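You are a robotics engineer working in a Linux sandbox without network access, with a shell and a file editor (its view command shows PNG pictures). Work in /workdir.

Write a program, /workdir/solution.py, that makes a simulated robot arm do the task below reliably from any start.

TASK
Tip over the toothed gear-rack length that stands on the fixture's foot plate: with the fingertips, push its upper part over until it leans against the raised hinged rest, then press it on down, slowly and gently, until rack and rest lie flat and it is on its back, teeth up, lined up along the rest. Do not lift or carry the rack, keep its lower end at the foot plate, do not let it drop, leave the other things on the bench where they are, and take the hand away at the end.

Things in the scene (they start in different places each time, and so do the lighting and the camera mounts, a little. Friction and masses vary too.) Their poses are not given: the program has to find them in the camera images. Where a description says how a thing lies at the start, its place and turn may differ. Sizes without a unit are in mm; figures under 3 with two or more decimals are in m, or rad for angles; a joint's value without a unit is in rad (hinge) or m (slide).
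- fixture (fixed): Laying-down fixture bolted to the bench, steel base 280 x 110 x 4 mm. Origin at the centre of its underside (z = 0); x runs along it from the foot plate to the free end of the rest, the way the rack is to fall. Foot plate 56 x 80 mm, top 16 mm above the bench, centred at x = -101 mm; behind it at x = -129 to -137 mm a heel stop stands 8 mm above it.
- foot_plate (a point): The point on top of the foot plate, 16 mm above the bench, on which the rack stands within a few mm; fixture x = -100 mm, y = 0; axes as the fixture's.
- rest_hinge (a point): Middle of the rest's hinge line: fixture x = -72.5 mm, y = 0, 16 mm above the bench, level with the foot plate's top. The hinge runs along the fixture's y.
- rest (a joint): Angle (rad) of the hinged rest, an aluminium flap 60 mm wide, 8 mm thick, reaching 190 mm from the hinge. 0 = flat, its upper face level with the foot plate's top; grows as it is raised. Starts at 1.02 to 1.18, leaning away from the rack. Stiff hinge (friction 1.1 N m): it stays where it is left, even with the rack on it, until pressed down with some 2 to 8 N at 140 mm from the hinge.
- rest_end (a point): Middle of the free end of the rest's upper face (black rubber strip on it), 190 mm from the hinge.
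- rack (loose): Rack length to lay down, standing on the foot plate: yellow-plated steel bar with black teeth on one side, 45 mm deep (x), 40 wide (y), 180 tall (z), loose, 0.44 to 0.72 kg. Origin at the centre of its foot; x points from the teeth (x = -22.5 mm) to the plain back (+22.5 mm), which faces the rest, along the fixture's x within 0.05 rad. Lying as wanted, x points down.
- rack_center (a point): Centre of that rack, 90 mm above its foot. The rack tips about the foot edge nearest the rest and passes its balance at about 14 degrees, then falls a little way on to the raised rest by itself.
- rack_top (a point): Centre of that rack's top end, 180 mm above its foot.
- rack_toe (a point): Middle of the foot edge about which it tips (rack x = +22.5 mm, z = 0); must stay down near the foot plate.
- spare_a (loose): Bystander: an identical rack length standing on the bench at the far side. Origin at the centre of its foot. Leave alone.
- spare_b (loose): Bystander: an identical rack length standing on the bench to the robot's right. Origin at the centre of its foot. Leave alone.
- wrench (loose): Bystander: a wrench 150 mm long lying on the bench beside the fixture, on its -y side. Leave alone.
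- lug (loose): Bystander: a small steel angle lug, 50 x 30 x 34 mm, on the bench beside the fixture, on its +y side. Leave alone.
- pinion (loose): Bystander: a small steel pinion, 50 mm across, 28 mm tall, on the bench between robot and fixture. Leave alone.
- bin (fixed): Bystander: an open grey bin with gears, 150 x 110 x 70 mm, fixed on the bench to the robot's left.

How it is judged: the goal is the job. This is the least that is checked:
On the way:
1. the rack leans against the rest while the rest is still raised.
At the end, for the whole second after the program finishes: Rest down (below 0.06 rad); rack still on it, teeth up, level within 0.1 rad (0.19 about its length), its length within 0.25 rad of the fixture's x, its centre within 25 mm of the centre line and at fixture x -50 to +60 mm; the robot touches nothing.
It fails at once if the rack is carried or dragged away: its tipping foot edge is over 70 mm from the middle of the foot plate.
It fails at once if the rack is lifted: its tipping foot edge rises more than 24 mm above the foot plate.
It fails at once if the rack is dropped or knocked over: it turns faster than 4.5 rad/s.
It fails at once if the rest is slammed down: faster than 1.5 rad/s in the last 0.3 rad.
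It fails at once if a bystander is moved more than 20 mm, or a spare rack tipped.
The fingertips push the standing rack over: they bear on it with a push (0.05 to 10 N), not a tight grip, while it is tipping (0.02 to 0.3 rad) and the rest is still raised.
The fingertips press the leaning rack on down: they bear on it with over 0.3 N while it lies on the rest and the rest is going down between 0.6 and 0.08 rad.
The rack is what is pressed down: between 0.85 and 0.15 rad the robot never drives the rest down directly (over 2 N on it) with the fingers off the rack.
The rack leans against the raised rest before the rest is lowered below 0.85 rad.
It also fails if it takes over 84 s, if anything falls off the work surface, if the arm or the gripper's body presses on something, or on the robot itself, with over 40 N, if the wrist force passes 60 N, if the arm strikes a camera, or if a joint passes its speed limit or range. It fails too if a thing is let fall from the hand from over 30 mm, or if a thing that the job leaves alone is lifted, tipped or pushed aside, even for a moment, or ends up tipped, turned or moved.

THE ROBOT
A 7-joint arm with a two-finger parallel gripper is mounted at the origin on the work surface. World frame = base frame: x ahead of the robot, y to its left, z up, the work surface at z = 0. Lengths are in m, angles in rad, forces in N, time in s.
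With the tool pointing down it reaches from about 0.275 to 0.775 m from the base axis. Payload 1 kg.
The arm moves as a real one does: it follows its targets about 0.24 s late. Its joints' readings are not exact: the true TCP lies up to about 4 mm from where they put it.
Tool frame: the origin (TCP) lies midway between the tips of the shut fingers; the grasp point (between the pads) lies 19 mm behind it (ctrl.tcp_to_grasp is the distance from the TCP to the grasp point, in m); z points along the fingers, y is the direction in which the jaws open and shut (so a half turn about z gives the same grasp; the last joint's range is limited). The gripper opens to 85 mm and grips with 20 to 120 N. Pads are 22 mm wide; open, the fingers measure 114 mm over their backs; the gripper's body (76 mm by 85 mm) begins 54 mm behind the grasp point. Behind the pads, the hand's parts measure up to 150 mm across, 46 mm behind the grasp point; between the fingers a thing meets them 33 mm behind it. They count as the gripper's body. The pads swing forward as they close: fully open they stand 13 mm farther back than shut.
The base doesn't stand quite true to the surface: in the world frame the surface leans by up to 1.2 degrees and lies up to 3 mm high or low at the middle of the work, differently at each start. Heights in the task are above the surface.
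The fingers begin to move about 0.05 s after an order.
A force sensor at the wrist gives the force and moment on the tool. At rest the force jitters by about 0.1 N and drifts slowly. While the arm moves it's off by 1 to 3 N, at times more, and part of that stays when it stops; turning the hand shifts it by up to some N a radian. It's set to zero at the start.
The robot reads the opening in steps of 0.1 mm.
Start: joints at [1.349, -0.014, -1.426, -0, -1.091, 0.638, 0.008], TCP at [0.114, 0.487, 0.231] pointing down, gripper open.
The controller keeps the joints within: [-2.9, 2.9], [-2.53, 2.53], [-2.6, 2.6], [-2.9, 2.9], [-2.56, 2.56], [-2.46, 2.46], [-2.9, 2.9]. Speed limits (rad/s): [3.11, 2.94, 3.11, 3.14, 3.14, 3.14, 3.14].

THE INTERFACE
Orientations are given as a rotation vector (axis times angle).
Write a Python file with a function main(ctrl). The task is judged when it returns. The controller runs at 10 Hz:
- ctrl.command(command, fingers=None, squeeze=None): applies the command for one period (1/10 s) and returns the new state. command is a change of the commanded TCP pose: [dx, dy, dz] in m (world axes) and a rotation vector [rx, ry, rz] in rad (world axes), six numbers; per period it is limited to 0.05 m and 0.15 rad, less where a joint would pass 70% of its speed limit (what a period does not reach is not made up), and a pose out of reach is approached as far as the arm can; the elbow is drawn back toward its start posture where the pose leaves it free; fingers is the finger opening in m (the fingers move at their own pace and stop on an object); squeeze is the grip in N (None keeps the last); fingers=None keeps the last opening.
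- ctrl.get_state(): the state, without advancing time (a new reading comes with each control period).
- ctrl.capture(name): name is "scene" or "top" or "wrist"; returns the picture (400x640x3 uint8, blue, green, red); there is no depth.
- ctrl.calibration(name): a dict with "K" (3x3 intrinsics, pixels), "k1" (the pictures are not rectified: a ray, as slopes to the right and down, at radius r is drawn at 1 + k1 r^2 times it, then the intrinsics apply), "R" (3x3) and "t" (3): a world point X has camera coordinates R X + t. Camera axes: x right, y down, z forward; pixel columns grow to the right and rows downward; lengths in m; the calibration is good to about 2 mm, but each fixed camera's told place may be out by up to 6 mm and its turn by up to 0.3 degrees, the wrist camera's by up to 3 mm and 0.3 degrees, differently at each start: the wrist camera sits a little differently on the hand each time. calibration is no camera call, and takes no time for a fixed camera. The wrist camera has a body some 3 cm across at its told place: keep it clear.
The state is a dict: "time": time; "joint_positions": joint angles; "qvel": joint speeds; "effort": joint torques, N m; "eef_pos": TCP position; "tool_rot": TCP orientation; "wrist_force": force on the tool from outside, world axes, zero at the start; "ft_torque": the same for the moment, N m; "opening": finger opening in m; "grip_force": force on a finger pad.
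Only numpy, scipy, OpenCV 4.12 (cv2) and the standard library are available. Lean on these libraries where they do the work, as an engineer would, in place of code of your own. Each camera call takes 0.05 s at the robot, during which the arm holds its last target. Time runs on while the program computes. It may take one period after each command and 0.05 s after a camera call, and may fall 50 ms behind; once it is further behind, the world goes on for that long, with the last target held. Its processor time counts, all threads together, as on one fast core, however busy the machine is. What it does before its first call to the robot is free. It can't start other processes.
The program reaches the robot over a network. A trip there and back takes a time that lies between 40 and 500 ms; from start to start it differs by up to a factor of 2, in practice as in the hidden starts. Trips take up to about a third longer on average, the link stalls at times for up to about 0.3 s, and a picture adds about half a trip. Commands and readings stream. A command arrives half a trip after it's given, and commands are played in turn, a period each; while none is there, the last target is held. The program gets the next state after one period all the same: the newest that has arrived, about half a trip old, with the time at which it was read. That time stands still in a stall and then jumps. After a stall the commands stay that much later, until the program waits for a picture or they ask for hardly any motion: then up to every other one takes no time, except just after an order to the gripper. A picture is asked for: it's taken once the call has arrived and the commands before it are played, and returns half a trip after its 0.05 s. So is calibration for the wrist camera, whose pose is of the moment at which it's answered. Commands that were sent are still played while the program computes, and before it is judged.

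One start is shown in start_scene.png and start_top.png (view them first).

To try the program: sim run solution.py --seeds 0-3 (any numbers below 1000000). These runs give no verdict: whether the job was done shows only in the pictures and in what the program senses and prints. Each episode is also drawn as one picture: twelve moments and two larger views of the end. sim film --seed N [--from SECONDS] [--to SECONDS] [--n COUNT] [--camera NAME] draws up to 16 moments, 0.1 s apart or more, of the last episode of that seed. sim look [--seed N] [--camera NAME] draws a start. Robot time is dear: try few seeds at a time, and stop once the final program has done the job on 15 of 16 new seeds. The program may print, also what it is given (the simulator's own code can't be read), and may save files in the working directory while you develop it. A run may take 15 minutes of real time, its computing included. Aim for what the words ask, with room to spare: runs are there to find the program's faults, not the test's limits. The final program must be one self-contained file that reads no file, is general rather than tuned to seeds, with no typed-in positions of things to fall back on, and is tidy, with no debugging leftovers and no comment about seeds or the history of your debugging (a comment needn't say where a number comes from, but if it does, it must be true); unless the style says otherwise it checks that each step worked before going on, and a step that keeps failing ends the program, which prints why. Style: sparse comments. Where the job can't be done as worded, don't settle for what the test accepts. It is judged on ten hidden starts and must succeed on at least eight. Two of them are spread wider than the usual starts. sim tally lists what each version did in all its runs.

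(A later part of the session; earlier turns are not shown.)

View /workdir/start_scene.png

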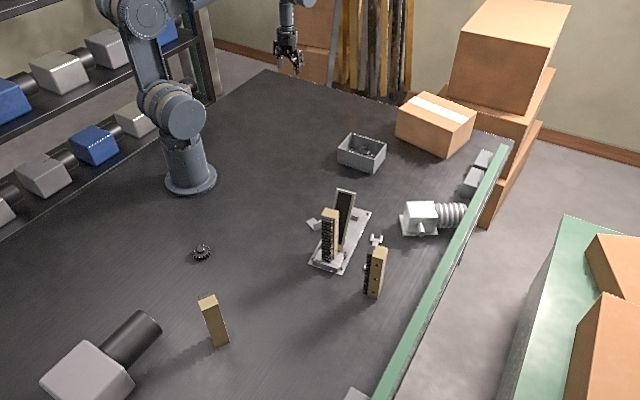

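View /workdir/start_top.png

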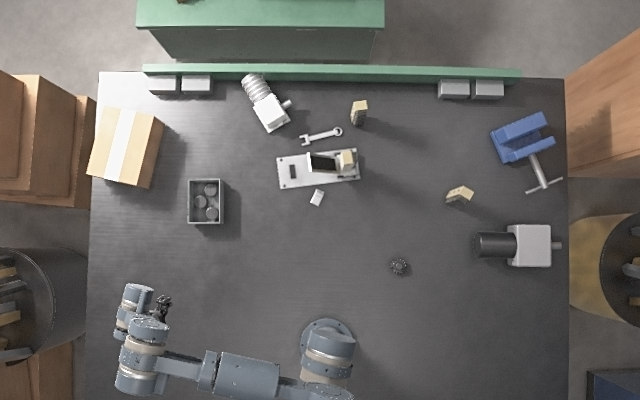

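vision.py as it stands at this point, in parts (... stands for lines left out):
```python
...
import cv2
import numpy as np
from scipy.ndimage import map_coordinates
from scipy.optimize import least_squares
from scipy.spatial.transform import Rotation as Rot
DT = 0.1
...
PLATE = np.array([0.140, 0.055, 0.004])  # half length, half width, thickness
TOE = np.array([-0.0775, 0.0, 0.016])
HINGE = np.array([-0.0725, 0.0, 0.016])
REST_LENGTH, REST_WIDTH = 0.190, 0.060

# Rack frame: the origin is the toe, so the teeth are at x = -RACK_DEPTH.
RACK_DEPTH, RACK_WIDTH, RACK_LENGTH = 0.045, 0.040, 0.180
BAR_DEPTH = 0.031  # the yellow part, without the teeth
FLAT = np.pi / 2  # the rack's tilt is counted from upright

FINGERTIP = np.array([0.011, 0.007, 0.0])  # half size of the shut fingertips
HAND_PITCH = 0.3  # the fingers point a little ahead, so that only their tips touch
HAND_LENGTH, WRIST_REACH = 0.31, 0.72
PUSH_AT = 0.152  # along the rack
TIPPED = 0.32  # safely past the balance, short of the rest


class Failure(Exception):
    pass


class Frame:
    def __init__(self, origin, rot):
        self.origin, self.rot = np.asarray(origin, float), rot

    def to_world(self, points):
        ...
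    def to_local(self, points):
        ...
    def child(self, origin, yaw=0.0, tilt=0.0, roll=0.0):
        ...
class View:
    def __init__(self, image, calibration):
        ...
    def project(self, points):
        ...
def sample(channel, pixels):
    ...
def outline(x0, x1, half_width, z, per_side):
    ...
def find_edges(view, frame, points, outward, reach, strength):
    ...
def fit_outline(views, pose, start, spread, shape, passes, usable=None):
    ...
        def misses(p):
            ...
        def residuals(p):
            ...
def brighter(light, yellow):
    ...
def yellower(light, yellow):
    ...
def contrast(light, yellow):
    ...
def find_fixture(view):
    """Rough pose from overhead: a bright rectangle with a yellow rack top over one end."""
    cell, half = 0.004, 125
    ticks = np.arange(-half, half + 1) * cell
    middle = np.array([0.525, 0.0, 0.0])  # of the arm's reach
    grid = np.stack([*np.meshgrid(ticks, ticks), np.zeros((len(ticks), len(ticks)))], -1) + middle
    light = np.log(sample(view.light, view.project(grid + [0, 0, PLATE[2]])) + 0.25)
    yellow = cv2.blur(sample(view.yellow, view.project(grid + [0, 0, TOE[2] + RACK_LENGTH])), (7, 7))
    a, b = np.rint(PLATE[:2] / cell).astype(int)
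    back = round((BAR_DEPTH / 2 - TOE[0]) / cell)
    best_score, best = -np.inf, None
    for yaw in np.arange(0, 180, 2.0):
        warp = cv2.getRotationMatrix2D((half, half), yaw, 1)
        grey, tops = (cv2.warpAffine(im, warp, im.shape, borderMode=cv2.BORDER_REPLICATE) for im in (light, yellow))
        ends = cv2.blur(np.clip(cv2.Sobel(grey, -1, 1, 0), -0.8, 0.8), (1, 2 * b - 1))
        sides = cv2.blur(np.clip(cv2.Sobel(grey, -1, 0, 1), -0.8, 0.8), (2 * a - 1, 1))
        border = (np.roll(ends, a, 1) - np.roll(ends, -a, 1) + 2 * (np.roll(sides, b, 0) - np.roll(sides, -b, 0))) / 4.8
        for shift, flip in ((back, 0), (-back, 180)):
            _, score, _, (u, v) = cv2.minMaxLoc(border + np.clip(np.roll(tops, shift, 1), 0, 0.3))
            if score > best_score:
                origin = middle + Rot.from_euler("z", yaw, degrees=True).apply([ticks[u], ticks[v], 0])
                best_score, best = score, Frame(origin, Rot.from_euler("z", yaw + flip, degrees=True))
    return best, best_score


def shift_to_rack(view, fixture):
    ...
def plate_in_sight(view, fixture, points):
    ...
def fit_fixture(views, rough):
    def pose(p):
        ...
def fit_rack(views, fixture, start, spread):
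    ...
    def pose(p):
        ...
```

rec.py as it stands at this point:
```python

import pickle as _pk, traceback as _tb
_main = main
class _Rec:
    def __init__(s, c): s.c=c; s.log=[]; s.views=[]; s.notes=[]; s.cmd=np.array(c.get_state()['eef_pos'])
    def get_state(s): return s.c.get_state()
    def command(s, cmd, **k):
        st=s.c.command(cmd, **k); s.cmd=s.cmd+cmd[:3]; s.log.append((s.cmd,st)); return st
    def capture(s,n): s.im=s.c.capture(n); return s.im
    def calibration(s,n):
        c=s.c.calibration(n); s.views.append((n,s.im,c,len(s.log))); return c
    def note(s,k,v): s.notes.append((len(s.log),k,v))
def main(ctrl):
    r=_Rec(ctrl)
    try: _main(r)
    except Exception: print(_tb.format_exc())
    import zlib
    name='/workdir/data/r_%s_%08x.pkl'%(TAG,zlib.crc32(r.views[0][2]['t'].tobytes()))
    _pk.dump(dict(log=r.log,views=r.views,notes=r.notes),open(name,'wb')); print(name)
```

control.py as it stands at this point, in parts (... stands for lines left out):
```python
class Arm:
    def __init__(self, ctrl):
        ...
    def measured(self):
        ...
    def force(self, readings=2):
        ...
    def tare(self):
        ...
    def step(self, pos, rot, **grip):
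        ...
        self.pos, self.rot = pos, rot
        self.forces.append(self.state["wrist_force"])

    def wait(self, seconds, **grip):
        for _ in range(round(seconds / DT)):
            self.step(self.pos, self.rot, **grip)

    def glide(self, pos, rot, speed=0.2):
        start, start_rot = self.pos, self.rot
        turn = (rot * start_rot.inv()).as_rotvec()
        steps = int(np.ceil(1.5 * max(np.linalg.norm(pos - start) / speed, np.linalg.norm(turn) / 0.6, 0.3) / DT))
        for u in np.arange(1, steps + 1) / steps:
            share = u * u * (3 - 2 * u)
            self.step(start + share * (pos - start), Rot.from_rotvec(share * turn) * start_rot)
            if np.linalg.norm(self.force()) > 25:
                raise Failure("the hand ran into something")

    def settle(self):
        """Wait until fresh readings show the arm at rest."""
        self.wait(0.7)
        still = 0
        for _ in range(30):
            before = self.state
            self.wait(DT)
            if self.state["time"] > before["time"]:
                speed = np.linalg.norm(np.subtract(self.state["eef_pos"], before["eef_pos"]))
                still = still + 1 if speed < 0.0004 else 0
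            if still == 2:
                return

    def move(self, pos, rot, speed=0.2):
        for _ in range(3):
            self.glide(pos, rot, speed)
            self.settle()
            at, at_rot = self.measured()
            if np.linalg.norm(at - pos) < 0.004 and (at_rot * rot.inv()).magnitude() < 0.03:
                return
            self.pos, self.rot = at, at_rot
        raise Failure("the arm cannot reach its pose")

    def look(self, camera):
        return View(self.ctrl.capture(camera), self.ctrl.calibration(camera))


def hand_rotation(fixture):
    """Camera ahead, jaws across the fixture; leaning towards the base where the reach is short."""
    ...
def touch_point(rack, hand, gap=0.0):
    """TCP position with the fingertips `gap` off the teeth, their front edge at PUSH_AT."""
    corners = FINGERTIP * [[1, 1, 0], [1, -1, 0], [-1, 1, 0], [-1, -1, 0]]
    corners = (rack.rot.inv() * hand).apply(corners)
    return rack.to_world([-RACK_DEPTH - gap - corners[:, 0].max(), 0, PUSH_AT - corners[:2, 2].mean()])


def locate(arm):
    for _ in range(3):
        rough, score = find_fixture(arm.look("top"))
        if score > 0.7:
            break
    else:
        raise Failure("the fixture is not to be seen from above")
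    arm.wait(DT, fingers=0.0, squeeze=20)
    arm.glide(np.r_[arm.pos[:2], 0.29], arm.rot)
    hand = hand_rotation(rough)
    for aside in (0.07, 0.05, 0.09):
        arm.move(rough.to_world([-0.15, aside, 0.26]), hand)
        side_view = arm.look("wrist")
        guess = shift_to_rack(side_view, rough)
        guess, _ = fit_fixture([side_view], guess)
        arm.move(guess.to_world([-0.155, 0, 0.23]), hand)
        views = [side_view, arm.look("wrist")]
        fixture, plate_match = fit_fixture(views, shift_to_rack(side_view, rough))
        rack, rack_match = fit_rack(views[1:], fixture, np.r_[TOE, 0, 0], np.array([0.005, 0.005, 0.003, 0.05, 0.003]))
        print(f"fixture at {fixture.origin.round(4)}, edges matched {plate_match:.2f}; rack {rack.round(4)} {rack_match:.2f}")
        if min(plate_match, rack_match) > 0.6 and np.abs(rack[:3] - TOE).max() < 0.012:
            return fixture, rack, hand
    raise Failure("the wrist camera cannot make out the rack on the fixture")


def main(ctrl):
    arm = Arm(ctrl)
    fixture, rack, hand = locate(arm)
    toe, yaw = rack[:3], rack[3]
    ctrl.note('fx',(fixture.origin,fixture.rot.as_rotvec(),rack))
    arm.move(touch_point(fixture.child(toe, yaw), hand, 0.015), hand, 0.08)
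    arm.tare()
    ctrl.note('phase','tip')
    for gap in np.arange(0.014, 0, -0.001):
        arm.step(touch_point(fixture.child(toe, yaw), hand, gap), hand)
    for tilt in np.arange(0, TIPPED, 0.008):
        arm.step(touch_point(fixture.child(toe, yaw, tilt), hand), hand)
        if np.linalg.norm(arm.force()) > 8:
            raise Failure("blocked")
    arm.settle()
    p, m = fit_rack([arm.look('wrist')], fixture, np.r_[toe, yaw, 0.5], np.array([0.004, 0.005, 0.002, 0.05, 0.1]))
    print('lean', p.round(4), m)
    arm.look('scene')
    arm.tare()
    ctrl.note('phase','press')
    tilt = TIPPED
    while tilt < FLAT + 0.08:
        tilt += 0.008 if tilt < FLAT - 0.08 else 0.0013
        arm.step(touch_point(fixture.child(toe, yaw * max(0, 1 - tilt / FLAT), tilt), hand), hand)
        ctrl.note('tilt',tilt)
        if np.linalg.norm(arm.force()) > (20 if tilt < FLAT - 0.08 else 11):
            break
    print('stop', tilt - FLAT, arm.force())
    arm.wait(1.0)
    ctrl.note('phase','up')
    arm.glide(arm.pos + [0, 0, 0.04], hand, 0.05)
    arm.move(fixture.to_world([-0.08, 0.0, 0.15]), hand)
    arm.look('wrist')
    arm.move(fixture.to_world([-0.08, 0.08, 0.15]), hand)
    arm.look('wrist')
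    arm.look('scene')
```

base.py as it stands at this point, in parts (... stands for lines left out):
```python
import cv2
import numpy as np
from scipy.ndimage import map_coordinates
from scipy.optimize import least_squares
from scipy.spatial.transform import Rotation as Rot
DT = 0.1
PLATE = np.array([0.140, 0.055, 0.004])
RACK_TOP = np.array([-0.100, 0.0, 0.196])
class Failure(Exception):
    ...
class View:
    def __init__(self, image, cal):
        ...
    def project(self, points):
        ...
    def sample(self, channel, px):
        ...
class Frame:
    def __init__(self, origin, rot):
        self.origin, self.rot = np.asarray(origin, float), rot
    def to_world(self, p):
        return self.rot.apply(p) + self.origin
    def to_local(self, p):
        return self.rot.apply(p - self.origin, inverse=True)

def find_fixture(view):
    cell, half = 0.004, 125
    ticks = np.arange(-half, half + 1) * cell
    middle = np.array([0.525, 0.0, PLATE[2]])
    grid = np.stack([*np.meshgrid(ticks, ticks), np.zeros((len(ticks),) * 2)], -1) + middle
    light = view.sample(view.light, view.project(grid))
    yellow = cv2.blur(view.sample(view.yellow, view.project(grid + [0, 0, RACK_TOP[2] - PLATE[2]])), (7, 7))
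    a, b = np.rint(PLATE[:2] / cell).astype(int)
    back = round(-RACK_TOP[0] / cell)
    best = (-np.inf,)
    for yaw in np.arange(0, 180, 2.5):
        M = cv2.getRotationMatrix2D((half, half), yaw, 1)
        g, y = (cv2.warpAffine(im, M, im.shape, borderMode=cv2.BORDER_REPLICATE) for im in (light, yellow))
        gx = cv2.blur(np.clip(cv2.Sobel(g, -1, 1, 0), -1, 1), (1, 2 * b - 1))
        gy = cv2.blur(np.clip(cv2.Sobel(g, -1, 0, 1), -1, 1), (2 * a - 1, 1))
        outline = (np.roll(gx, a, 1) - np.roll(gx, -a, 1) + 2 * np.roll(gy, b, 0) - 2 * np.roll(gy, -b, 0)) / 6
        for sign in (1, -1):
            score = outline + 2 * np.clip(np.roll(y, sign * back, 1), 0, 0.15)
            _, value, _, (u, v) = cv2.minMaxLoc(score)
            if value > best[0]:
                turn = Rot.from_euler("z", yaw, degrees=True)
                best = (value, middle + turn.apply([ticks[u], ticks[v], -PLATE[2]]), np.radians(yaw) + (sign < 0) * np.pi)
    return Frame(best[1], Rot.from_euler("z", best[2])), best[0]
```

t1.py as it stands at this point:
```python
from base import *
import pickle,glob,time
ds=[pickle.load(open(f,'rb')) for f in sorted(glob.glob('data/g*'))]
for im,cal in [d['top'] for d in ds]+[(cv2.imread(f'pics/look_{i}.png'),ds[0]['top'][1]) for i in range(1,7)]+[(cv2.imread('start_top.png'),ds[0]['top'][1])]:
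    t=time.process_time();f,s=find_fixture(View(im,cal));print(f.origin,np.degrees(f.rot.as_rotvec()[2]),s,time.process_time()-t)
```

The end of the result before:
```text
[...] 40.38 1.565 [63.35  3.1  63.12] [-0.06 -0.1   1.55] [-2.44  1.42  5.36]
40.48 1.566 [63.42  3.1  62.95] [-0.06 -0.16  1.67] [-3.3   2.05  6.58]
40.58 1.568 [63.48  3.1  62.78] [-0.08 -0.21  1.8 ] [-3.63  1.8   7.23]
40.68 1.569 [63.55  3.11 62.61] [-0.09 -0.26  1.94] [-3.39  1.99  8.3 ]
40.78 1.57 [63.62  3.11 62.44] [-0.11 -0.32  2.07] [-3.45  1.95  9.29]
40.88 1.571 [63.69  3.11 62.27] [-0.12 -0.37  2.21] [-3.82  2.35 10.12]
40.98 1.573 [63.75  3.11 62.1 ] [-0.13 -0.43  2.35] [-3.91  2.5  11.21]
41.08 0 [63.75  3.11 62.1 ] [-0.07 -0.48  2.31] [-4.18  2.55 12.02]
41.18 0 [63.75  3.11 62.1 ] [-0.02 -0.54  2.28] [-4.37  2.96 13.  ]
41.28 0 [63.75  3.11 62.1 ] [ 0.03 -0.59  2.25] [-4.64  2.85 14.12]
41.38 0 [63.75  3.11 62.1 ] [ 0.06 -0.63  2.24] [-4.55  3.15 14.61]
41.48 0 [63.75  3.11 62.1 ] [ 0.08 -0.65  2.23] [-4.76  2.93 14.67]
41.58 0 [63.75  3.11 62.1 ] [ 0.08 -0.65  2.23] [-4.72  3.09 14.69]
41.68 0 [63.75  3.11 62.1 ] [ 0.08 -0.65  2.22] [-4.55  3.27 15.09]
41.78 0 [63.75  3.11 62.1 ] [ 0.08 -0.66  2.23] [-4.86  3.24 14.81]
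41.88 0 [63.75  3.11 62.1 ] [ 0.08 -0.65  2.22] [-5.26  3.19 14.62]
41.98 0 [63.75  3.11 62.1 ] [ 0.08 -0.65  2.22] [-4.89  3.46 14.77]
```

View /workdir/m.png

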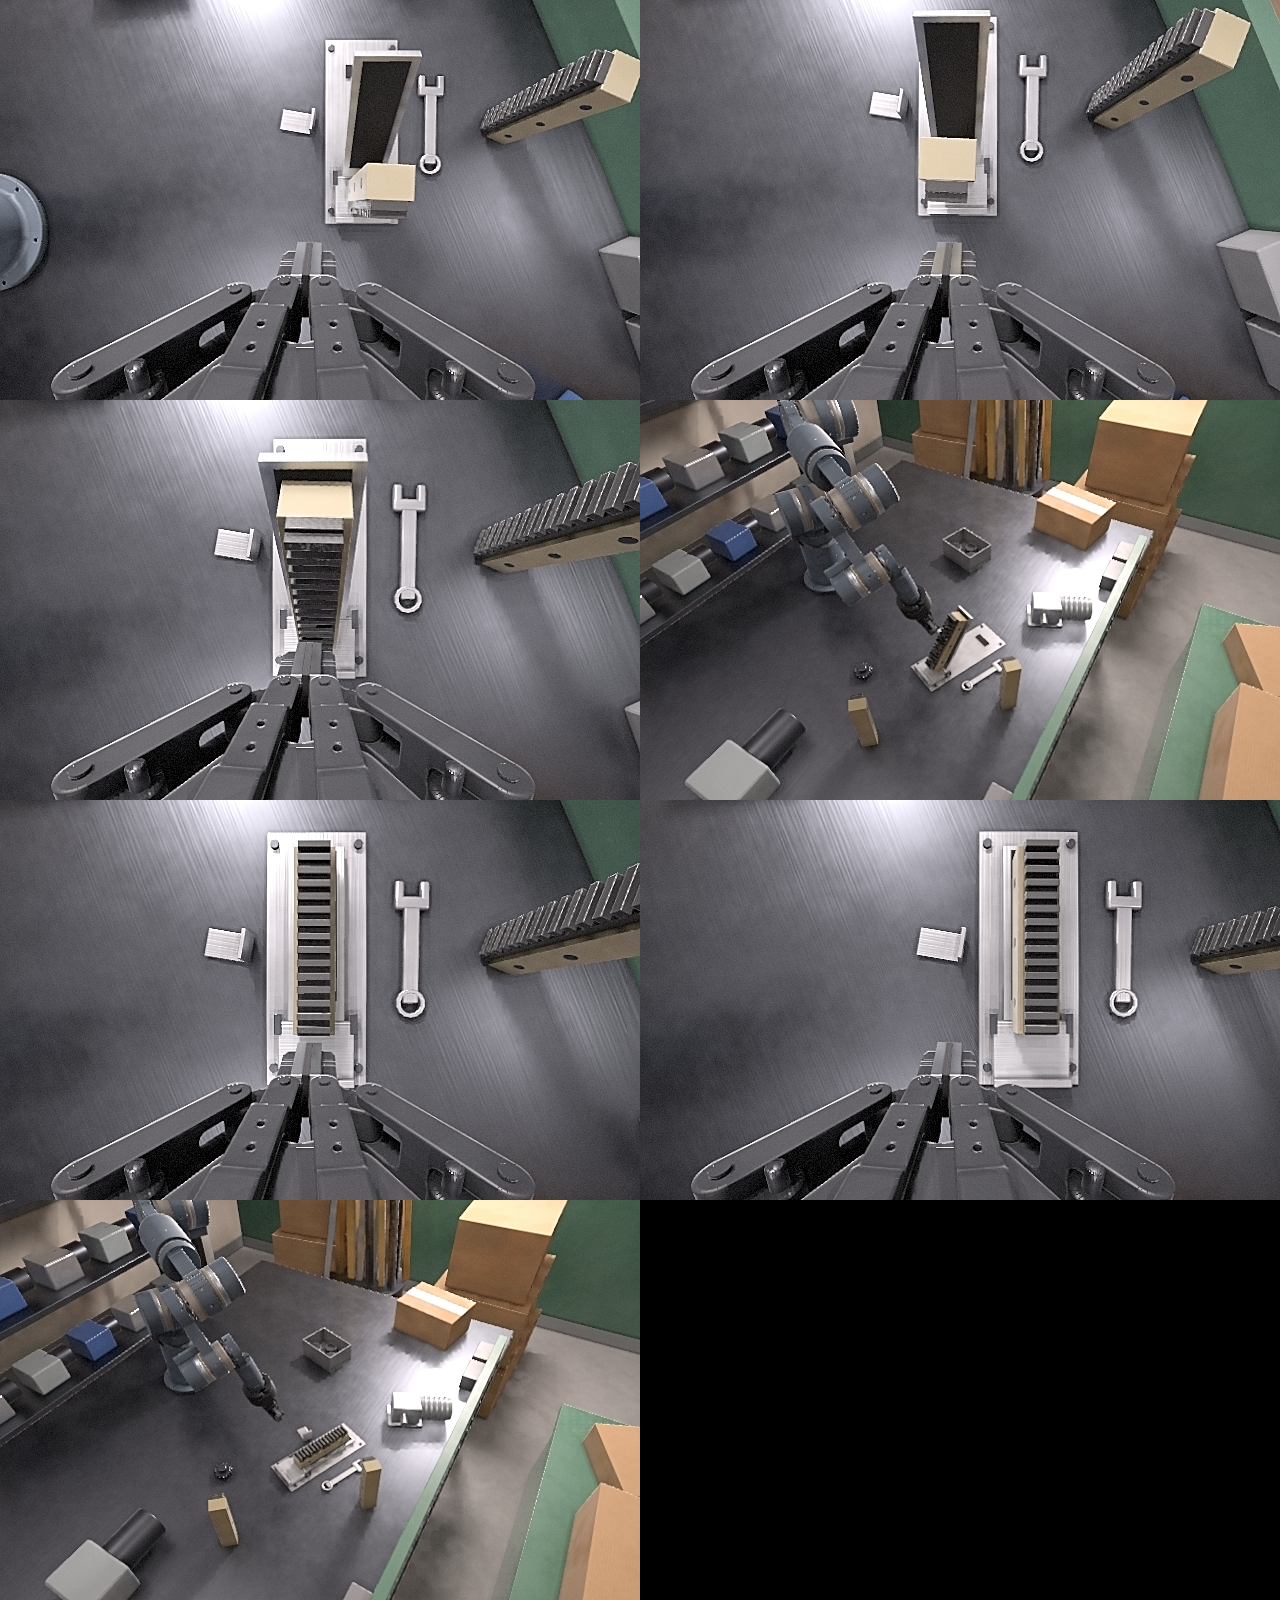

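```bash
cd /workdir; python3 - <<'E'
s=open('vision.py').read()
s=s.replace("TIPPED = 0.32  # safely past the balance, short of the rest\n","""TIPPED = 0.32  # safely past the balance, short of the rest
LEANING = (0.35, 0.70)  # tilts at which the rack can lean on the raised rest
ARC_STEP, CREEP_STEP = 0.008, 0.0013  # rad per period
TIP_LIMIT, PRESS_LIMIT, STOP_RISE, BUMP_LIMIT = 7.0, 18.0, 4.5, 25.0  # N
""")
s=s.replace("BAR_DEPTH = 0.031  # the yellow part, without the teeth\n","BAR_DEPTH = 0.031  # the yellow part, without the teeth\nTEETH_WIDTH = 0.034\n")
s+='''

def fit_leaning_rack(view, fixture, standing):
    face = np.array([[x, y, RACK_LENGTH] for x in np.linspace(-BAR_DEPTH, 0, 9) for y in (-0.012, 0, 0.012)])

    def yellowness(tilt):
        rack = fixture.child(standing[:3], standing[3], tilt)
        return sample(view.yellow, view.project(rack.to_world(face))).mean()

    start = np.r_[standing[:4], max(np.arange(0, 0.75, 0.01), key=yellowness)]
    return fit_rack([view], fixture, start, np.array([0.003, 0.005, 0.002, 0.05, 0.1]))


def find_teeth(view, fixture):
    """Centre (x, y) and yaw of the strip of upturned teeth, and how much it stands out from its flanks."""
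    x, y = np.meshgrid(np.arange(-140, 160) / 1000, np.arange(-60, 61) / 1000)
    grid = np.column_stack([x.ravel(), y.ravel(), np.full(x.size, TOE[2] + RACK_DEPTH)])
    length, width = round(RACK_LENGTH * 1000), round(TEETH_WIDTH * 1000)
    best = (-np.inf,)
    for yaw in np.arange(-0.3, 0.31, 0.02):
        turned = fixture.child(np.zeros(3), yaw)
        light = sample(view.light, view.project(turned.to_world(grid))).reshape(x.shape)
        ripple = cv2.blur(np.clip(np.abs(cv2.Sobel(light, -1, 1, 0)), 0, 0.3) / 0.3, (length, width),
                          borderType=cv2.BORDER_CONSTANT)
        score = ripple - (np.roll(ripple, width, 0) + np.roll(ripple, -width, 0)) / 2
        _, peak, _, (u, v) = cv2.minMaxLoc(score)
        if peak > best[0]:
            best = (peak, fixture.to_local(turned.to_world([x[v, u], y[v, u], 0]))[:2], yaw)
    return best[1], best[2], best[0]
'''
open('vision.py','w').write(s)

c=open('control.py').read()
c=c[:c.index("def main(ctrl)")]
a,b=c.index("    def settle(self)"),c.index("    def look(self")
c=c[:a]+'''    def settle(self):
        """Wait for the delayed readings to catch up with the target; False if they never do."""
        for _ in range(25):
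            before, _ = self.measured()
            self.wait(DT)
            at, at_rot = self.measured()
            if (np.linalg.norm(at - self.pos) < 0.003 and np.linalg.norm(at - before) < 0.0003
                    and (at_rot * self.rot.inv()).magnitude() < 0.03):
                self.wait(0.2)
                return True
        return False

    def move(self, pos, rot, speed=0.2):
        for _ in range(3):
            self.glide(pos, rot, speed)
            if self.settle():
                return
            self.pos, self.rot = self.measured()
        raise Failure("the arm cannot reach its pose")

    def back_off(self):
        self.glide(self.pos - self.rot.apply([0, 0, 0.04]), self.rot, speed=0.06, limit=np.inf)

'''+c[b:]
c=c.replace("def glide(self, pos, rot, speed=0.2):","def glide(self, pos, rot, speed=0.2, limit=BUMP_LIMIT):").replace("np.linalg.norm(self.force()) > 25","np.linalg.norm(self.force()) > limit")
a=c.index("def locate(arm)")
c=c[:a]+'''def locate(arm):
    for _ in range(3):
        rough, score = find_fixture(arm.look("top"))
        if score > 0.7:
            break
    else:
        raise Failure("the fixture is not to be seen from above")
    hand = hand_rotation(rough)
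    arm.wait(DT, fingers=0.0, squeeze=20)
    arm.glide(np.r_[arm.pos[:2], 0.29], arm.rot)
    for aside, back in ((0.07, -0.155), (0.05, -0.175), (0.09, -0.14)):
        arm.move(rough.to_world([back, aside, 0.26]), hand)
        side_view = arm.look("wrist")
        guess = shift_to_rack(side_view, rough)
        arm.move(guess.to_world([back, 0, 0.23]), hand)
        near_view = arm.look("wrist")
        fixture, plate_match = fit_fixture([side_view, near_view], guess)
        rack, rack_match = fit_rack([near_view], fixture, np.r_[TOE, 0, 0],
                                    np.array([0.005, 0.005, 0.003, 0.05, 0.003]))
        print(f"edges matched: fixture {plate_match:.0%}, rack {rack_match:.0%}")
        if min(plate_match, rack_match) > 0.6 and np.abs(rack[:3] - TOE).max() < 0.012:
            if arm.state["opening"] > 0.005:
                raise Failure("the fingers did not shut")
            return fixture, rack, hand
    raise Failure("the wrist camera cannot make out the rack on the fixture")


def tip_over(arm, fixture, standing, hand):
    """Push the rack past its balance; returns its pose on the rest."""
    toe, yaw = standing[:3], standing[3]
    clear = touch_point(fixture.child(toe, yaw), hand, gap=0.015)
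    arm.glide(np.r_[clear[:2], arm.pos[2]], hand)
    arm.move(clear, hand, speed=0.08)
    arm.tare()
    arm.glide(touch_point(fixture.child(toe, yaw), hand), hand, speed=0.015, limit=TIP_LIMIT)
    tilt = 0.0
    for attempt in range(3):
        while tilt < TIPPED + 0.03 * attempt:
            tilt += ARC_STEP
            arm.step(touch_point(fixture.child(toe, yaw, tilt), hand), hand)
            if np.linalg.norm(arm.force()) > TIP_LIMIT:
                raise Failure("the rack resists being tipped")
        arm.settle()
        arm.wait(0.5)
        leaning, match = fit_leaning_rack(arm.look("wrist"), fixture, standing)
        print(f"rack tilt {leaning[4]:.2f} rad, edges matched {match:.0%}")
        if match > 0.5 and LEANING[0] < leaning[4] < LEANING[1]:
            return leaning
    raise Failure("the rack is not seen leaning on the rest")


def press_down(arm, fixture, leaning, hand):
    """Follow the rack's arc, creeping at the end, until the rest is felt to meet its stop."""
    (toe_x, toe_y, toe_z), yaw, lean = leaning[:3], leaning[3], leaning[4]

    def rack_at(tilt):
        # The rack's top sticks to the rubber, which draws its toe towards the hinge.
        tilt_on_rest = np.clip(tilt, lean, FLAT)
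        x = HINGE[0] + (toe_x - HINGE[0]) * np.sin(lean) / np.sin(tilt_on_rest)
        return fixture.child([x, toe_y, toe_z], yaw * (FLAT - tilt_on_rest) / (FLAT - lean), tilt)

    tilt = lean - 0.05
    arm.tare()
    arm.glide(touch_point(rack_at(tilt), hand), hand, speed=0.025, limit=PRESS_LIMIT)
    loads = []
    while tilt < FLAT + 0.08:
        tilt += np.interp(FLAT - tilt, [0.06, 0.2], [CREEP_STEP, ARC_STEP])
        rack = rack_at(tilt)
        arm.step(touch_point(rack, hand), hand)
        loads.append(arm.force() @ rack.rot.apply([-1, 0, 0]))
        if tilt > FLAT - 0.07 and loads[-1] > np.median(loads[-40:]) + STOP_RISE:
            print(f"stop felt {tilt - FLAT:+.3f} rad from flat, pressing with {np.median(loads[-40:]):.1f} N before it")
            return
        if np.linalg.norm(arm.force()) > PRESS_LIMIT:
            raise Failure("the rack jams before it lies flat")
    raise Failure("the rest's stop was not felt under the rack")


def check_lying(arm, fixture, hand):
    for aside in (0.0, 0.03):
        arm.move(fixture.to_world([-0.08, aside, 0.2]), hand)
        (x, y), yaw, clarity = find_teeth(arm.look("wrist"), fixture)
        print(f"teeth centred at x {x * 1000:.0f} mm, y {y * 1000:.0f} mm, turned {yaw:.2f} rad, clarity {clarity:.2f}")
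        if clarity > 0.2 and -0.04 < x < 0.05 and abs(y) < 0.018 and abs(yaw) < 0.15:
            return
    raise Failure("the rack is not seen lying teeth up along the rest")


def main(ctrl):
    arm = Arm(ctrl)
    try:
        fixture, standing, hand = locate(arm)
        try:
            leaning = tip_over(arm, fixture, standing, hand)
            press_down(arm, fixture, leaning, hand)
        finally:
            arm.back_off()
        check_lying(arm, fixture, hand)
        print("done: the rack lies on the lowered rest")
    except Failure as reason:
        print(f"stopped: {reason}")
'''
open('control.py','w').write(c)
r=open('rec.py').read()
r=r.replace("def main(ctrl):\n    r=_Rec(ctrl)\n","""def main(ctrl):
    r=_Rec(ctrl)
    def wrap(n):
        f=globals()[n]
        def g(*a):
            r.note('in',n); o=f(*a); r.note('out',n)
            if n=='locate': r.note('fx',(o[0].origin,o[0].rot.as_rotvec(),o[1])); print(o[0].origin.round(3),o[1].round(4))
            if n=='tip_over': r.note('lean',o); print(o.round(4))
            return o
        globals()[n]=g
    for n in ('locate','tip_over','press_down','check_lying'): wrap(n)
""")
open('rec.py','w').write(r)
E
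cat > t5.py <<'E'
from vision import *
import pickle,time
d=pickle.load(open('data/r_a_13fdba45.pkl','rb'))
o,r,rack=[v for i,k,v in d['notes'] if k=='fx'][0];fx=Frame(o,Rot.from_rotvec(r))
V=[View(*v[1:3]) for v in d['views']]
print(fit_leaning_rack(V[3],fx,rack),fit_leaning_rack(V[2],fx,rack))
for i in (1,2,3,5,6):
    t=time.process_time();print(i,find_teeth(V[i],fx),time.process_time()-t)
E
python3 t5.py; cat vision.py control.py > solution.py; (cat solution.py rec.py; echo "TAG='b'") > dev.py; sim run dev.py --seeds 1,10,37
```

```text
(array([-0.07891245,  0.00112573,  0.0159639 , -0.02160558,  0.55173705]), np.float64(1.0)) (array([-0.07854823,  0.00312299,  0.01369418, -0.01941734,  0.00453577]), np.float64(0.9583333333333334))
1 (array([-0.06714149,  0.01780507]), np.float64(0.1400000000000004), 0.20124071836471558) 0.07049792300000002
2 (array([0.02516136, 0.03037936]), np.float64(-0.15999999999999986), 0.17577731609344482) 0.06920171399999986
3 (array([-0.0538352 ,  0.01160912]), np.float64(0.30000000000000054), 0.2875954508781433) 0.06698188499999991
5 (array([0.009, 0.001]), np.float64(2.7755575615628914e-16), 0.5570304989814758) 0.06874357299999989
6 (array([0.01 , 0.002]), np.float64(2.7755575615628914e-16), 0.5635040998458862) 0.06725528400000003
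seed 1: ran (50.29 s, 0.28 s of it while the program computed)
  peaks (forces smoothed over 0.04 s; joint_speed as a share of its limit): {'wrist_N': 11.2, 'joint_speed': 0.22}
  printed:
    edges matched: fixture 100%, rack 77%
    [ 0.65   0.098 -0.003] [-0.0791 -0.0037  0.0182 -0.0021  0.0001]
    rack tilt 0.53 rad, edges matched 100%
    [-0.0818 -0.0034  0.0183 -0.0023  0.5254]
    stop felt +0.034 rad from flat, pressing with 3.1 N before it
    teeth centred at x 10 mm, y -1 mm, turned 0.02 rad, clarity 0.48
    done: the rack lies on the lowered rest
    /workdir/data/r_b_dedb1af0.pkl
seed 10: ran (49.67 s, 0.3 s of it while the program computed)
  peaks (forces smoothed over 0.04 s; joint_speed as a share of its limit): {'wrist_N': 12.58, 'joint_speed': 0.22}
  printed:
    edges matched: fixture 98%, rack 100%
    [ 0.661 -0.094 -0.004] [-0.0783 -0.0042  0.0158  0.034   0.0001]
    rack tilt 0.53 rad, edges matched 100%
    [-0.0793 -0.004   0.0172  0.0106  0.527 ]
    stop felt +0.014 rad from flat, pressing with 4.3 N before it
    teeth centred at x 11 mm, y -3 mm, turned 0.00 rad, clarity 0.53
    done: the rack lies on the lowered rest
    /workdir/data/r_b_9d63bc6f.pkl
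seed 37: ran (49.56 s, 0.28 s of it while the program computed)
  peaks (forces smoothed over 0.04 s; joint_speed as a share of its limit): {'wrist_N': 10.86, 'joint_speed': 0.21}
  printed:
    edges matched: fixture 96%, rack 100%
    [ 0.642 -0.039 -0.003] [-0.0751 -0.0014  0.0147 -0.0343  0.0004]
    rack tilt 0.58 rad, edges matched 100%
    [-0.0777 -0.0028  0.0167 -0.0153  0.5802]
    stop felt +0.013 rad from flat, pressing with 2.6 N before it
    teeth centred at x 14 mm, y -2 mm, turned 0.02 rad, clarity 0.54
    done: the rack lies on the lowered rest
    /workdir/data/r_b_21e62470.pkl
seed 1 drawn, picture: /workdir/pics/film_8_1.png
seed 10 drawn, picture: /workdir/pics/film_8_10.png
seed 37 drawn, picture: /workdir/pics/film_8_37.png
3 run
```

```bash
cd /workdir; cat > plot.py <<'E'
import sys,pickle,cv2,numpy as np
from scipy.spatial.transform import Rotation as Rot
rows=[]
for f in sys.argv[1:]:
    d=pickle.load(open(f,'rb'))
    o,r,rack=[v for i,k,v in d['notes'] if k=='fx'][0];R=Rot.from_rotvec(r)
    i0=[i for i,k,v in d['notes'] if k=='in' and v=='tip_over'][0]
    F=np.array([R.inv().apply(s['wrist_force']) for _,s in d['log'][i0:]]);F-=F[20:26].mean(0);T=np.array([s['time'] for _,s in d['log'][i0:]])
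    im=np.full((240,800,3),255,np.uint8)
    for n in (-5,0,5,10): cv2.line(im,(0,150-10*n),(800,150-10*n),(200,200,200));cv2.putText(im,str(n),(0,150-10*n),0,.4,(0,0,0))
    for t in range(15,60,5): cv2.putText(im,str(t),(int((t-10)*16),235),0,.4,(0,0,0))
    for k,c in enumerate([(0,0,255),(0,160,0),(255,0,0)]): cv2.polylines(im,[np.c_[(T-10)*16,150-10*F[:,k]].astype(np.int32)],False,c)
    rows.append(np.hstack([im]+[cv2.resize(v[1][:300,170:470],(240,240),interpolation=cv2.INTER_AREA) for v in d['views'][-3:]]))
cv2.imwrite('m.png',np.vstack(rows))
E
python3 plot.py data/r_b_dedb1af0.pkl data/r_b_9d63bc6f.pkl data/r_b_21e62470.pkl; sim film --seed 37 --from 17.3 --to 18.8 --n 16 --camera wrist; sim film --seed 10 --from 12 --to 44 --n 12 --camera scene
```

View /workdir/m.png

View /workdir/pics/film_8_37.png

```text
picture: /workdir/pics/part_0_37.png
picture: /workdir/pics/part_1_10.png
```

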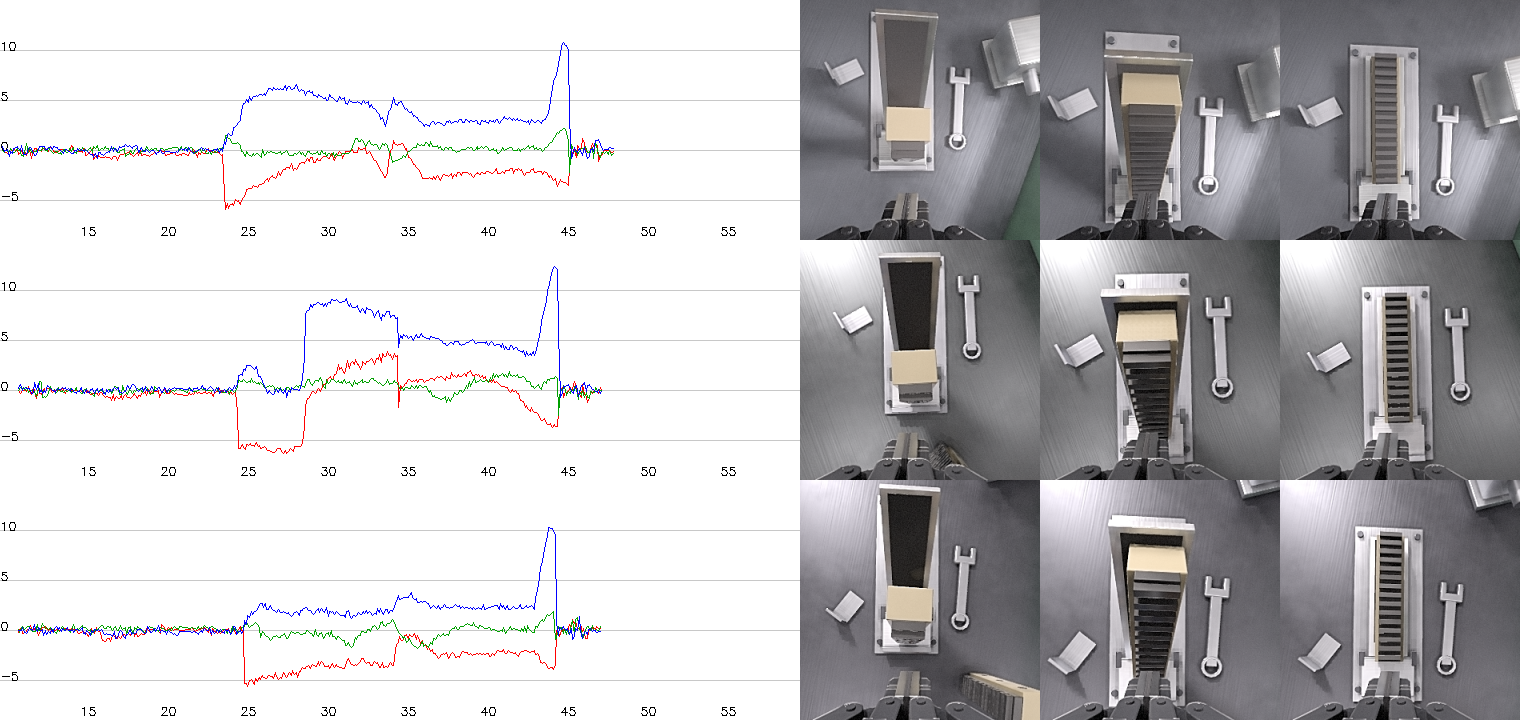

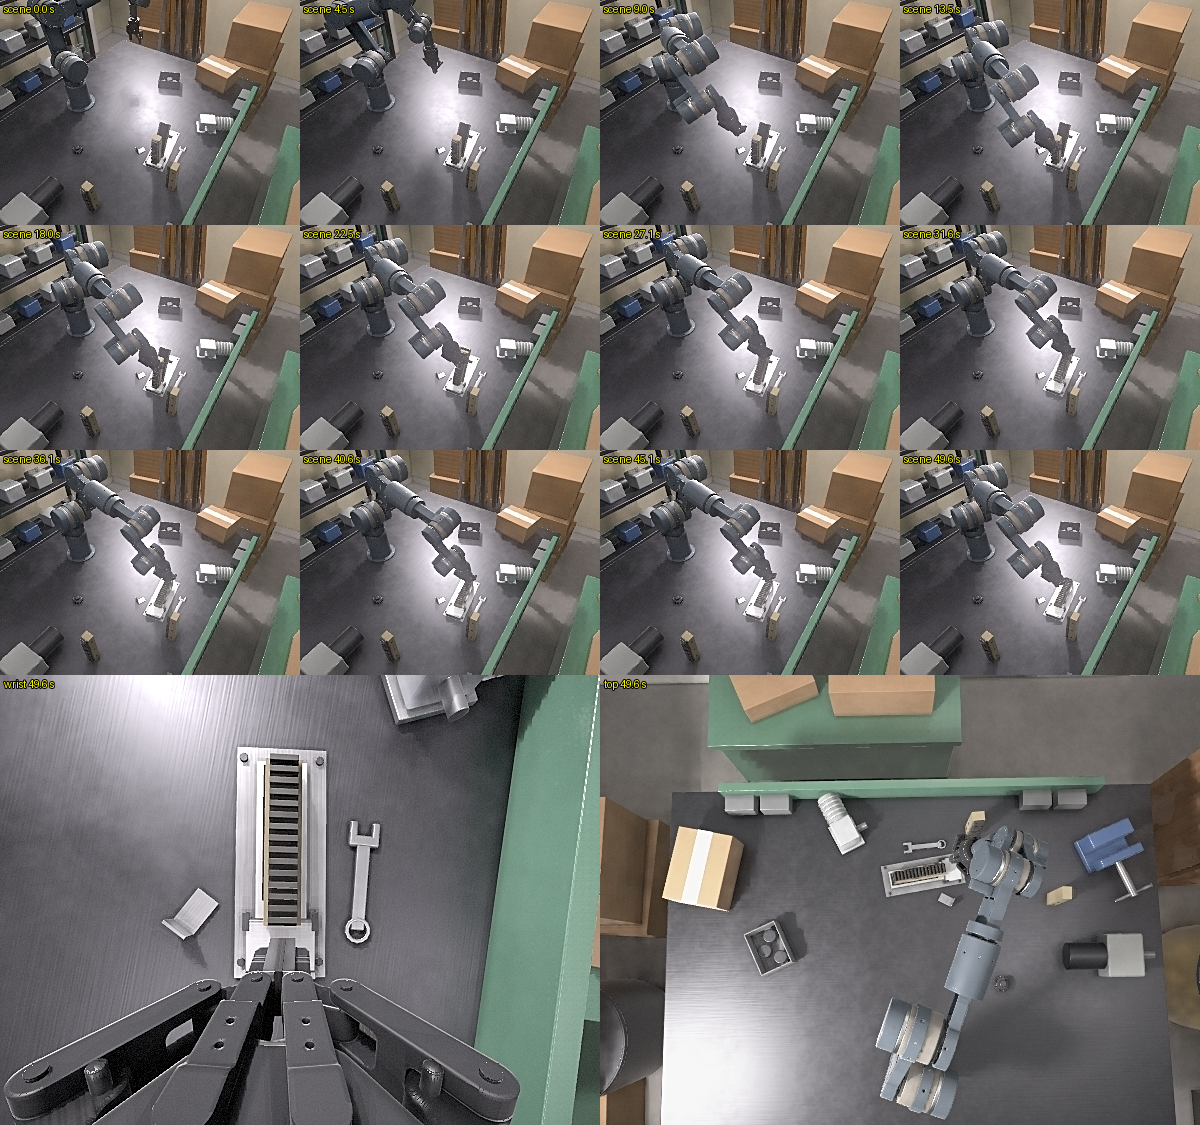

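View /workdir/pics/part_0_37.png

```bash
cd /workdir; sim film --seed 10 --from 24 --to 36 --n 16 --camera wrist; python3 - <<'E'
import pickle,numpy as np
from scipy.spatial.transform import Rotation as Rot
np.set_printoptions(precision=2,suppress=True,linewidth=200)
d=pickle.load(open('data/r_b_9d63bc6f.pkl','rb'))
o,r,rack=[v for i,k,v in d['notes'] if k=='fx'][0];R=Rot.from_rotvec(r)
for c,s in d['log']:
    if 28<s['time']<29 or 33.9<s['time']<34.9: print(round(s['time'],2),R.inv().apply(c-o)*1e3,R.inv().apply(s['eef_pos']-o)*1e3,R.inv().apply(s['wrist_force']),R.inv().apply(s['ft_torque']))
E
```

View /workdir/pics/part_2_10.png

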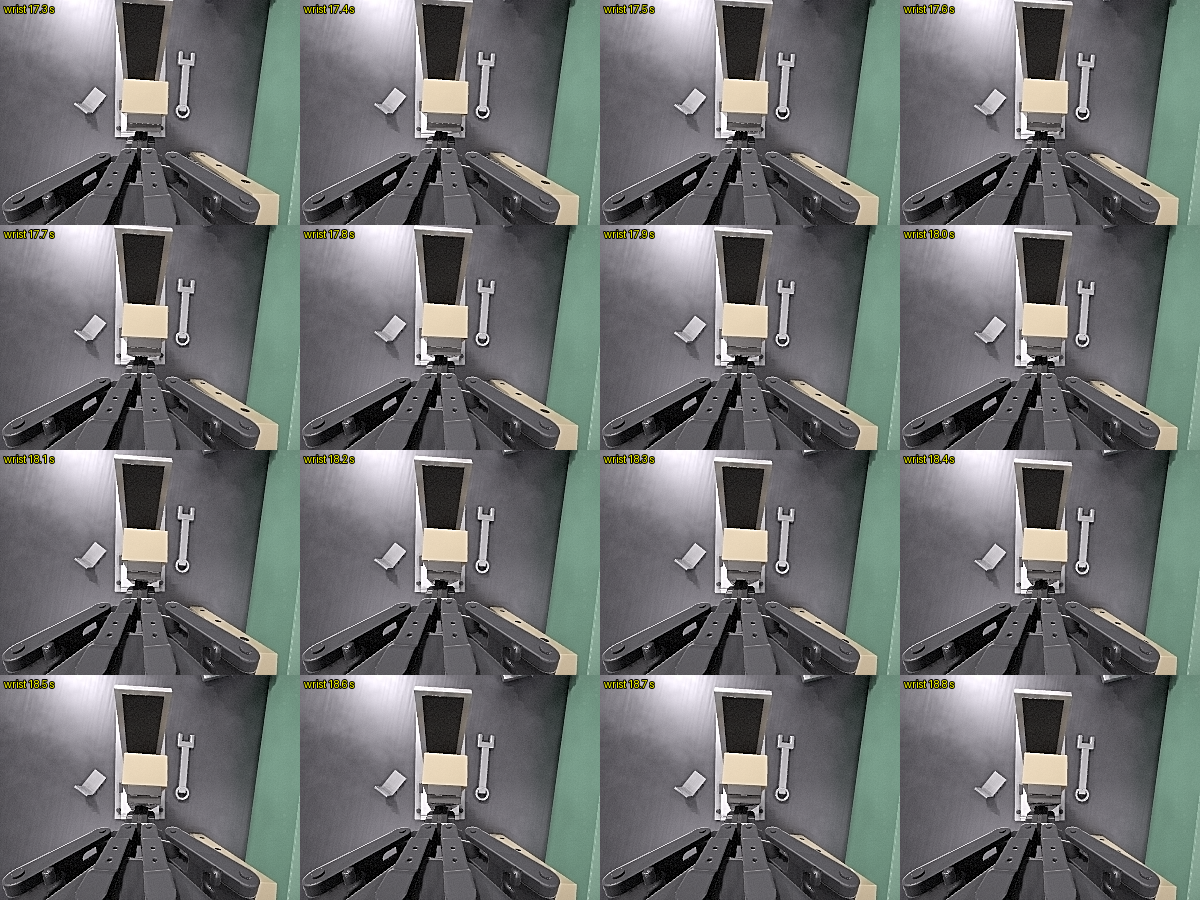

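```text
picture: /workdir/pics/part_2_10.png
28.02 [ -6.07  -3.5  149.9 ] [-12.54  -4.34 157.47] [-5.43  0.38 -0.  ] [0.05 1.28 0.03]
28.12 [ -4.95  -3.49 149.25] [-11.38  -4.37 157.12] [-5.13  0.14 -0.21] [0.05 1.28 0.04]
28.23 [ -3.83  -3.49 148.58] [-10.23  -4.4  156.77] [-5.28  0.31  0.29] [0.06 1.21 0.04]
28.32 [ -2.73  -3.49 147.91] [ -9.08  -4.44 156.42] [-5.42  0.17  0.07] [0.08 1.25 0.05]
28.43 [ -1.63  -3.49 147.22] [ -7.94  -4.49 156.08] [-4.94  0.43  0.07] [0.07 1.2  0.05]
28.52 [ -0.53  -3.49 146.53] [ -6.8   -4.53 155.73] [-4.96  0.6   0.1 ] [0.1  1.18 0.05]
28.62 [  0.56  -3.48 145.83] [ -5.67  -4.58 155.38] [-4.92  0.4  -0.04] [0.1  1.21 0.04]
28.73 [  1.64  -3.48 145.12] [ -4.55  -4.63 155.03] [-4.98  0.57 -0.03] [0.12 1.19 0.05]
28.82 [  2.72  -3.48 144.4 ] [ -3.42  -4.69 154.69] [-4.91  0.61  0.63] [0.1  1.16 0.05]
28.91 [  3.79  -3.48 143.67] [ -2.48  -4.7  154.13] [-4.68  0.54  1.23] [0.13 1.04 0.06]
33.92 [47.77 -3.69 98.52] [ 46.68  -5.07 108.8 ] [4.3  0.58 7.61] [ 0.18 -0.96  0.08]
34.02 [48.4  -3.7  97.61] [ 47.4   -5.07 107.79] [4.06 0.69 7.44] [ 0.18 -0.9   0.07]
34.12 [49.03 -3.71 96.7 ] [ 48.09  -5.07 106.83] [4.16 0.95 7.9 ] [ 0.18 -0.99  0.07]
34.23 [49.65 -3.72 95.78] [ 48.77  -5.06 105.92] [4.57 1.16 7.89] [ 0.19 -1.02  0.07]
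34.33 [50.27 -3.73 94.85] [ 49.46  -5.05 105.  ] [4.11 0.72 7.88] [ 0.2  -0.91  0.06]
34.42 [50.88 -3.73 93.93] [ 50.06  -5.05 104.16] [4.25 0.84 7.32] [ 0.19 -0.9   0.07]
34.52 [51.48 -3.74 93.  ] [ 50.74  -5.05 103.17] [3.7  0.82 7.54] [ 0.2  -0.87  0.06]
34.62 [52.08 -3.75 92.06] [ 51.35  -5.05 102.26] [4.34 1.15 7.54] [ 0.21 -0.88  0.07]
34.73 [52.67 -3.76 91.12] [ 52.02  -5.05 101.26] [4.01 0.92 7.21] [ 0.22 -0.88  0.06]
34.83 [53.26 -3.77 90.17] [ 52.59  -5.05 100.41] [4.13 0.85 7.28] [ 0.21 -0.89  0.07]
```

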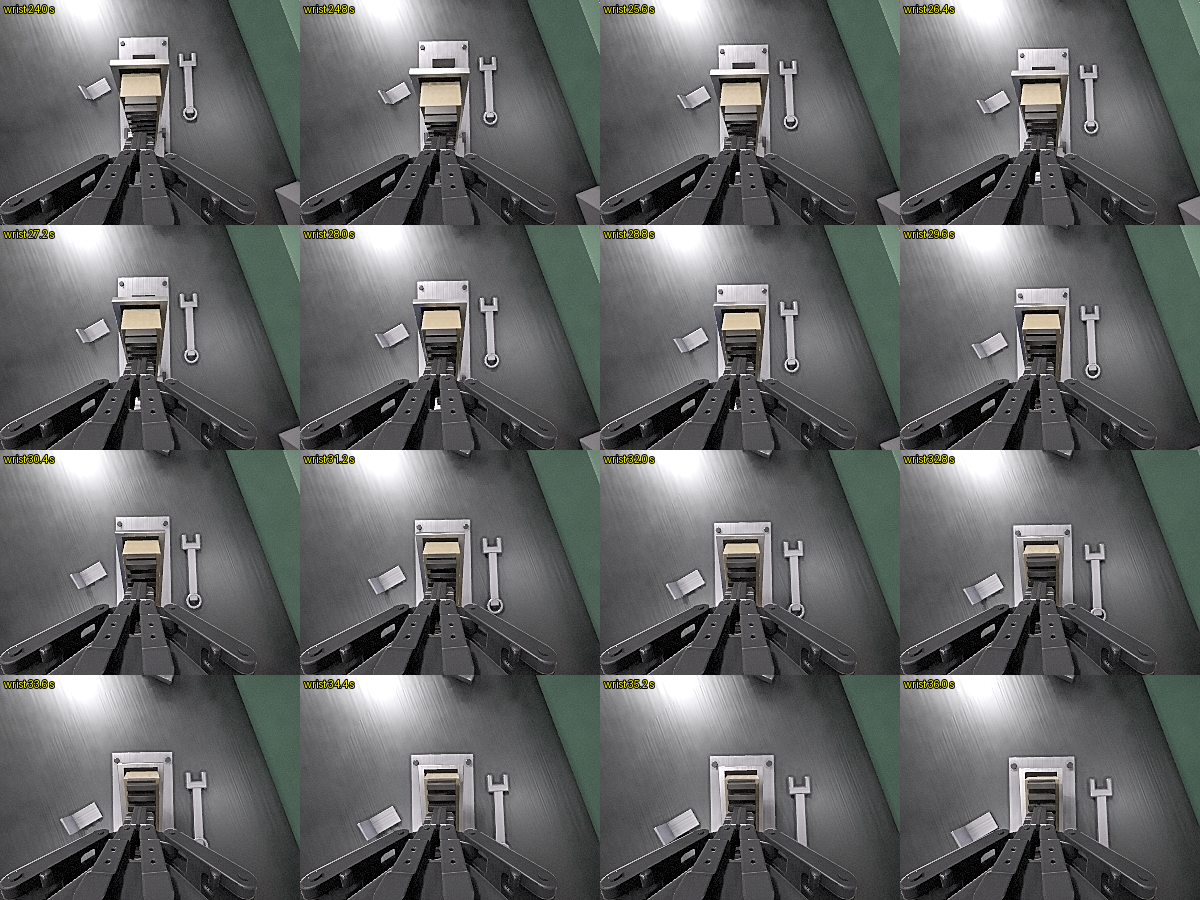

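```bash
cd /workdir; sim film --seed 37 --from 18.8 --to 20.3 --n 16 --camera wrist; cat > t6.py <<'E'
import vision,inspect
from vision import *
import pickle,glob
src=inspect.getsource(find_fixture).replace("((back, 0), (-back, 180))","FL").replace('def find_fixture','def ff')
exec(src)
cal=pickle.load(open(sorted(glob.glob('data/g*'))[0],'rb'))['top'][1]
out=[]
for p in open('looks.txt').read().split()+[f'pics/look_{i}.png' for i in range(1,7)]:
    v=View(cv2.imread(p),cal);sc=[]
    for FL in ([(23,0)],[(-23,180)]): sc.append(ff(v)[1])
    f,s=find_fixture(v);q=v.project(f.to_world(TOE+[-.0155,0,.18]))
    out.append((s,abs(sc[0]-sc[1]),sample(v.yellow,q[None])[0],sample(v.light,q[None])[0]))
out=np.array(out);print(np.sort(out,0).round(2).T)
E
python3 t6.py
```

View /workdir/pics/part_3_37.png

```text
picture: /workdir/pics/part_3_37.png
[[1.1  1.15 1.15 1.21 1.22 1.24 1.25 1.25 1.25 1.26 1.26 1.27 1.27 1.28
  1.28 1.28 1.28 1.28 1.28 1.29 1.29 1.29 1.29 1.29 1.3  1.3  1.3  1.3
  1.3  1.3  1.3  1.3  1.3  1.3  1.3  1.3 ]
 [0.24 0.25 0.26 0.26 0.27 0.27 0.27 0.27 0.27 0.27 0.27 0.27 0.28 0.28
  0.28 0.28 0.29 0.29 0.29 0.29 0.29 0.3  0.3  0.3  0.3  0.3  0.3  0.3
  0.3  0.3  0.3  0.3  0.3  0.3  0.3  0.3 ]
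 [0.35 0.38 0.38 0.39 0.39 0.39 0.4  0.4  0.4  0.4  0.4  0.4  0.41 0.41
  0.41 0.41 0.41 0.41 0.41 0.41 0.42 0.42 0.42 0.42 0.42 0.42 0.42 0.42
  0.43 0.43 0.43 0.43 0.43 0.43 0.44 0.45]
 [1.1  1.13 1.14 1.14 1.16 1.17 1.18 1.18 1.2  1.2  1.2  1.21 1.22 1.22
  1.22 1.23 1.24 1.26 1.26 1.27 1.28 1.28 1.28 1.29 1.29 1.32 1.32 1.35
  1.35 1.36 1.36 1.37 1.37 1.38 1.41 1.41]]
```

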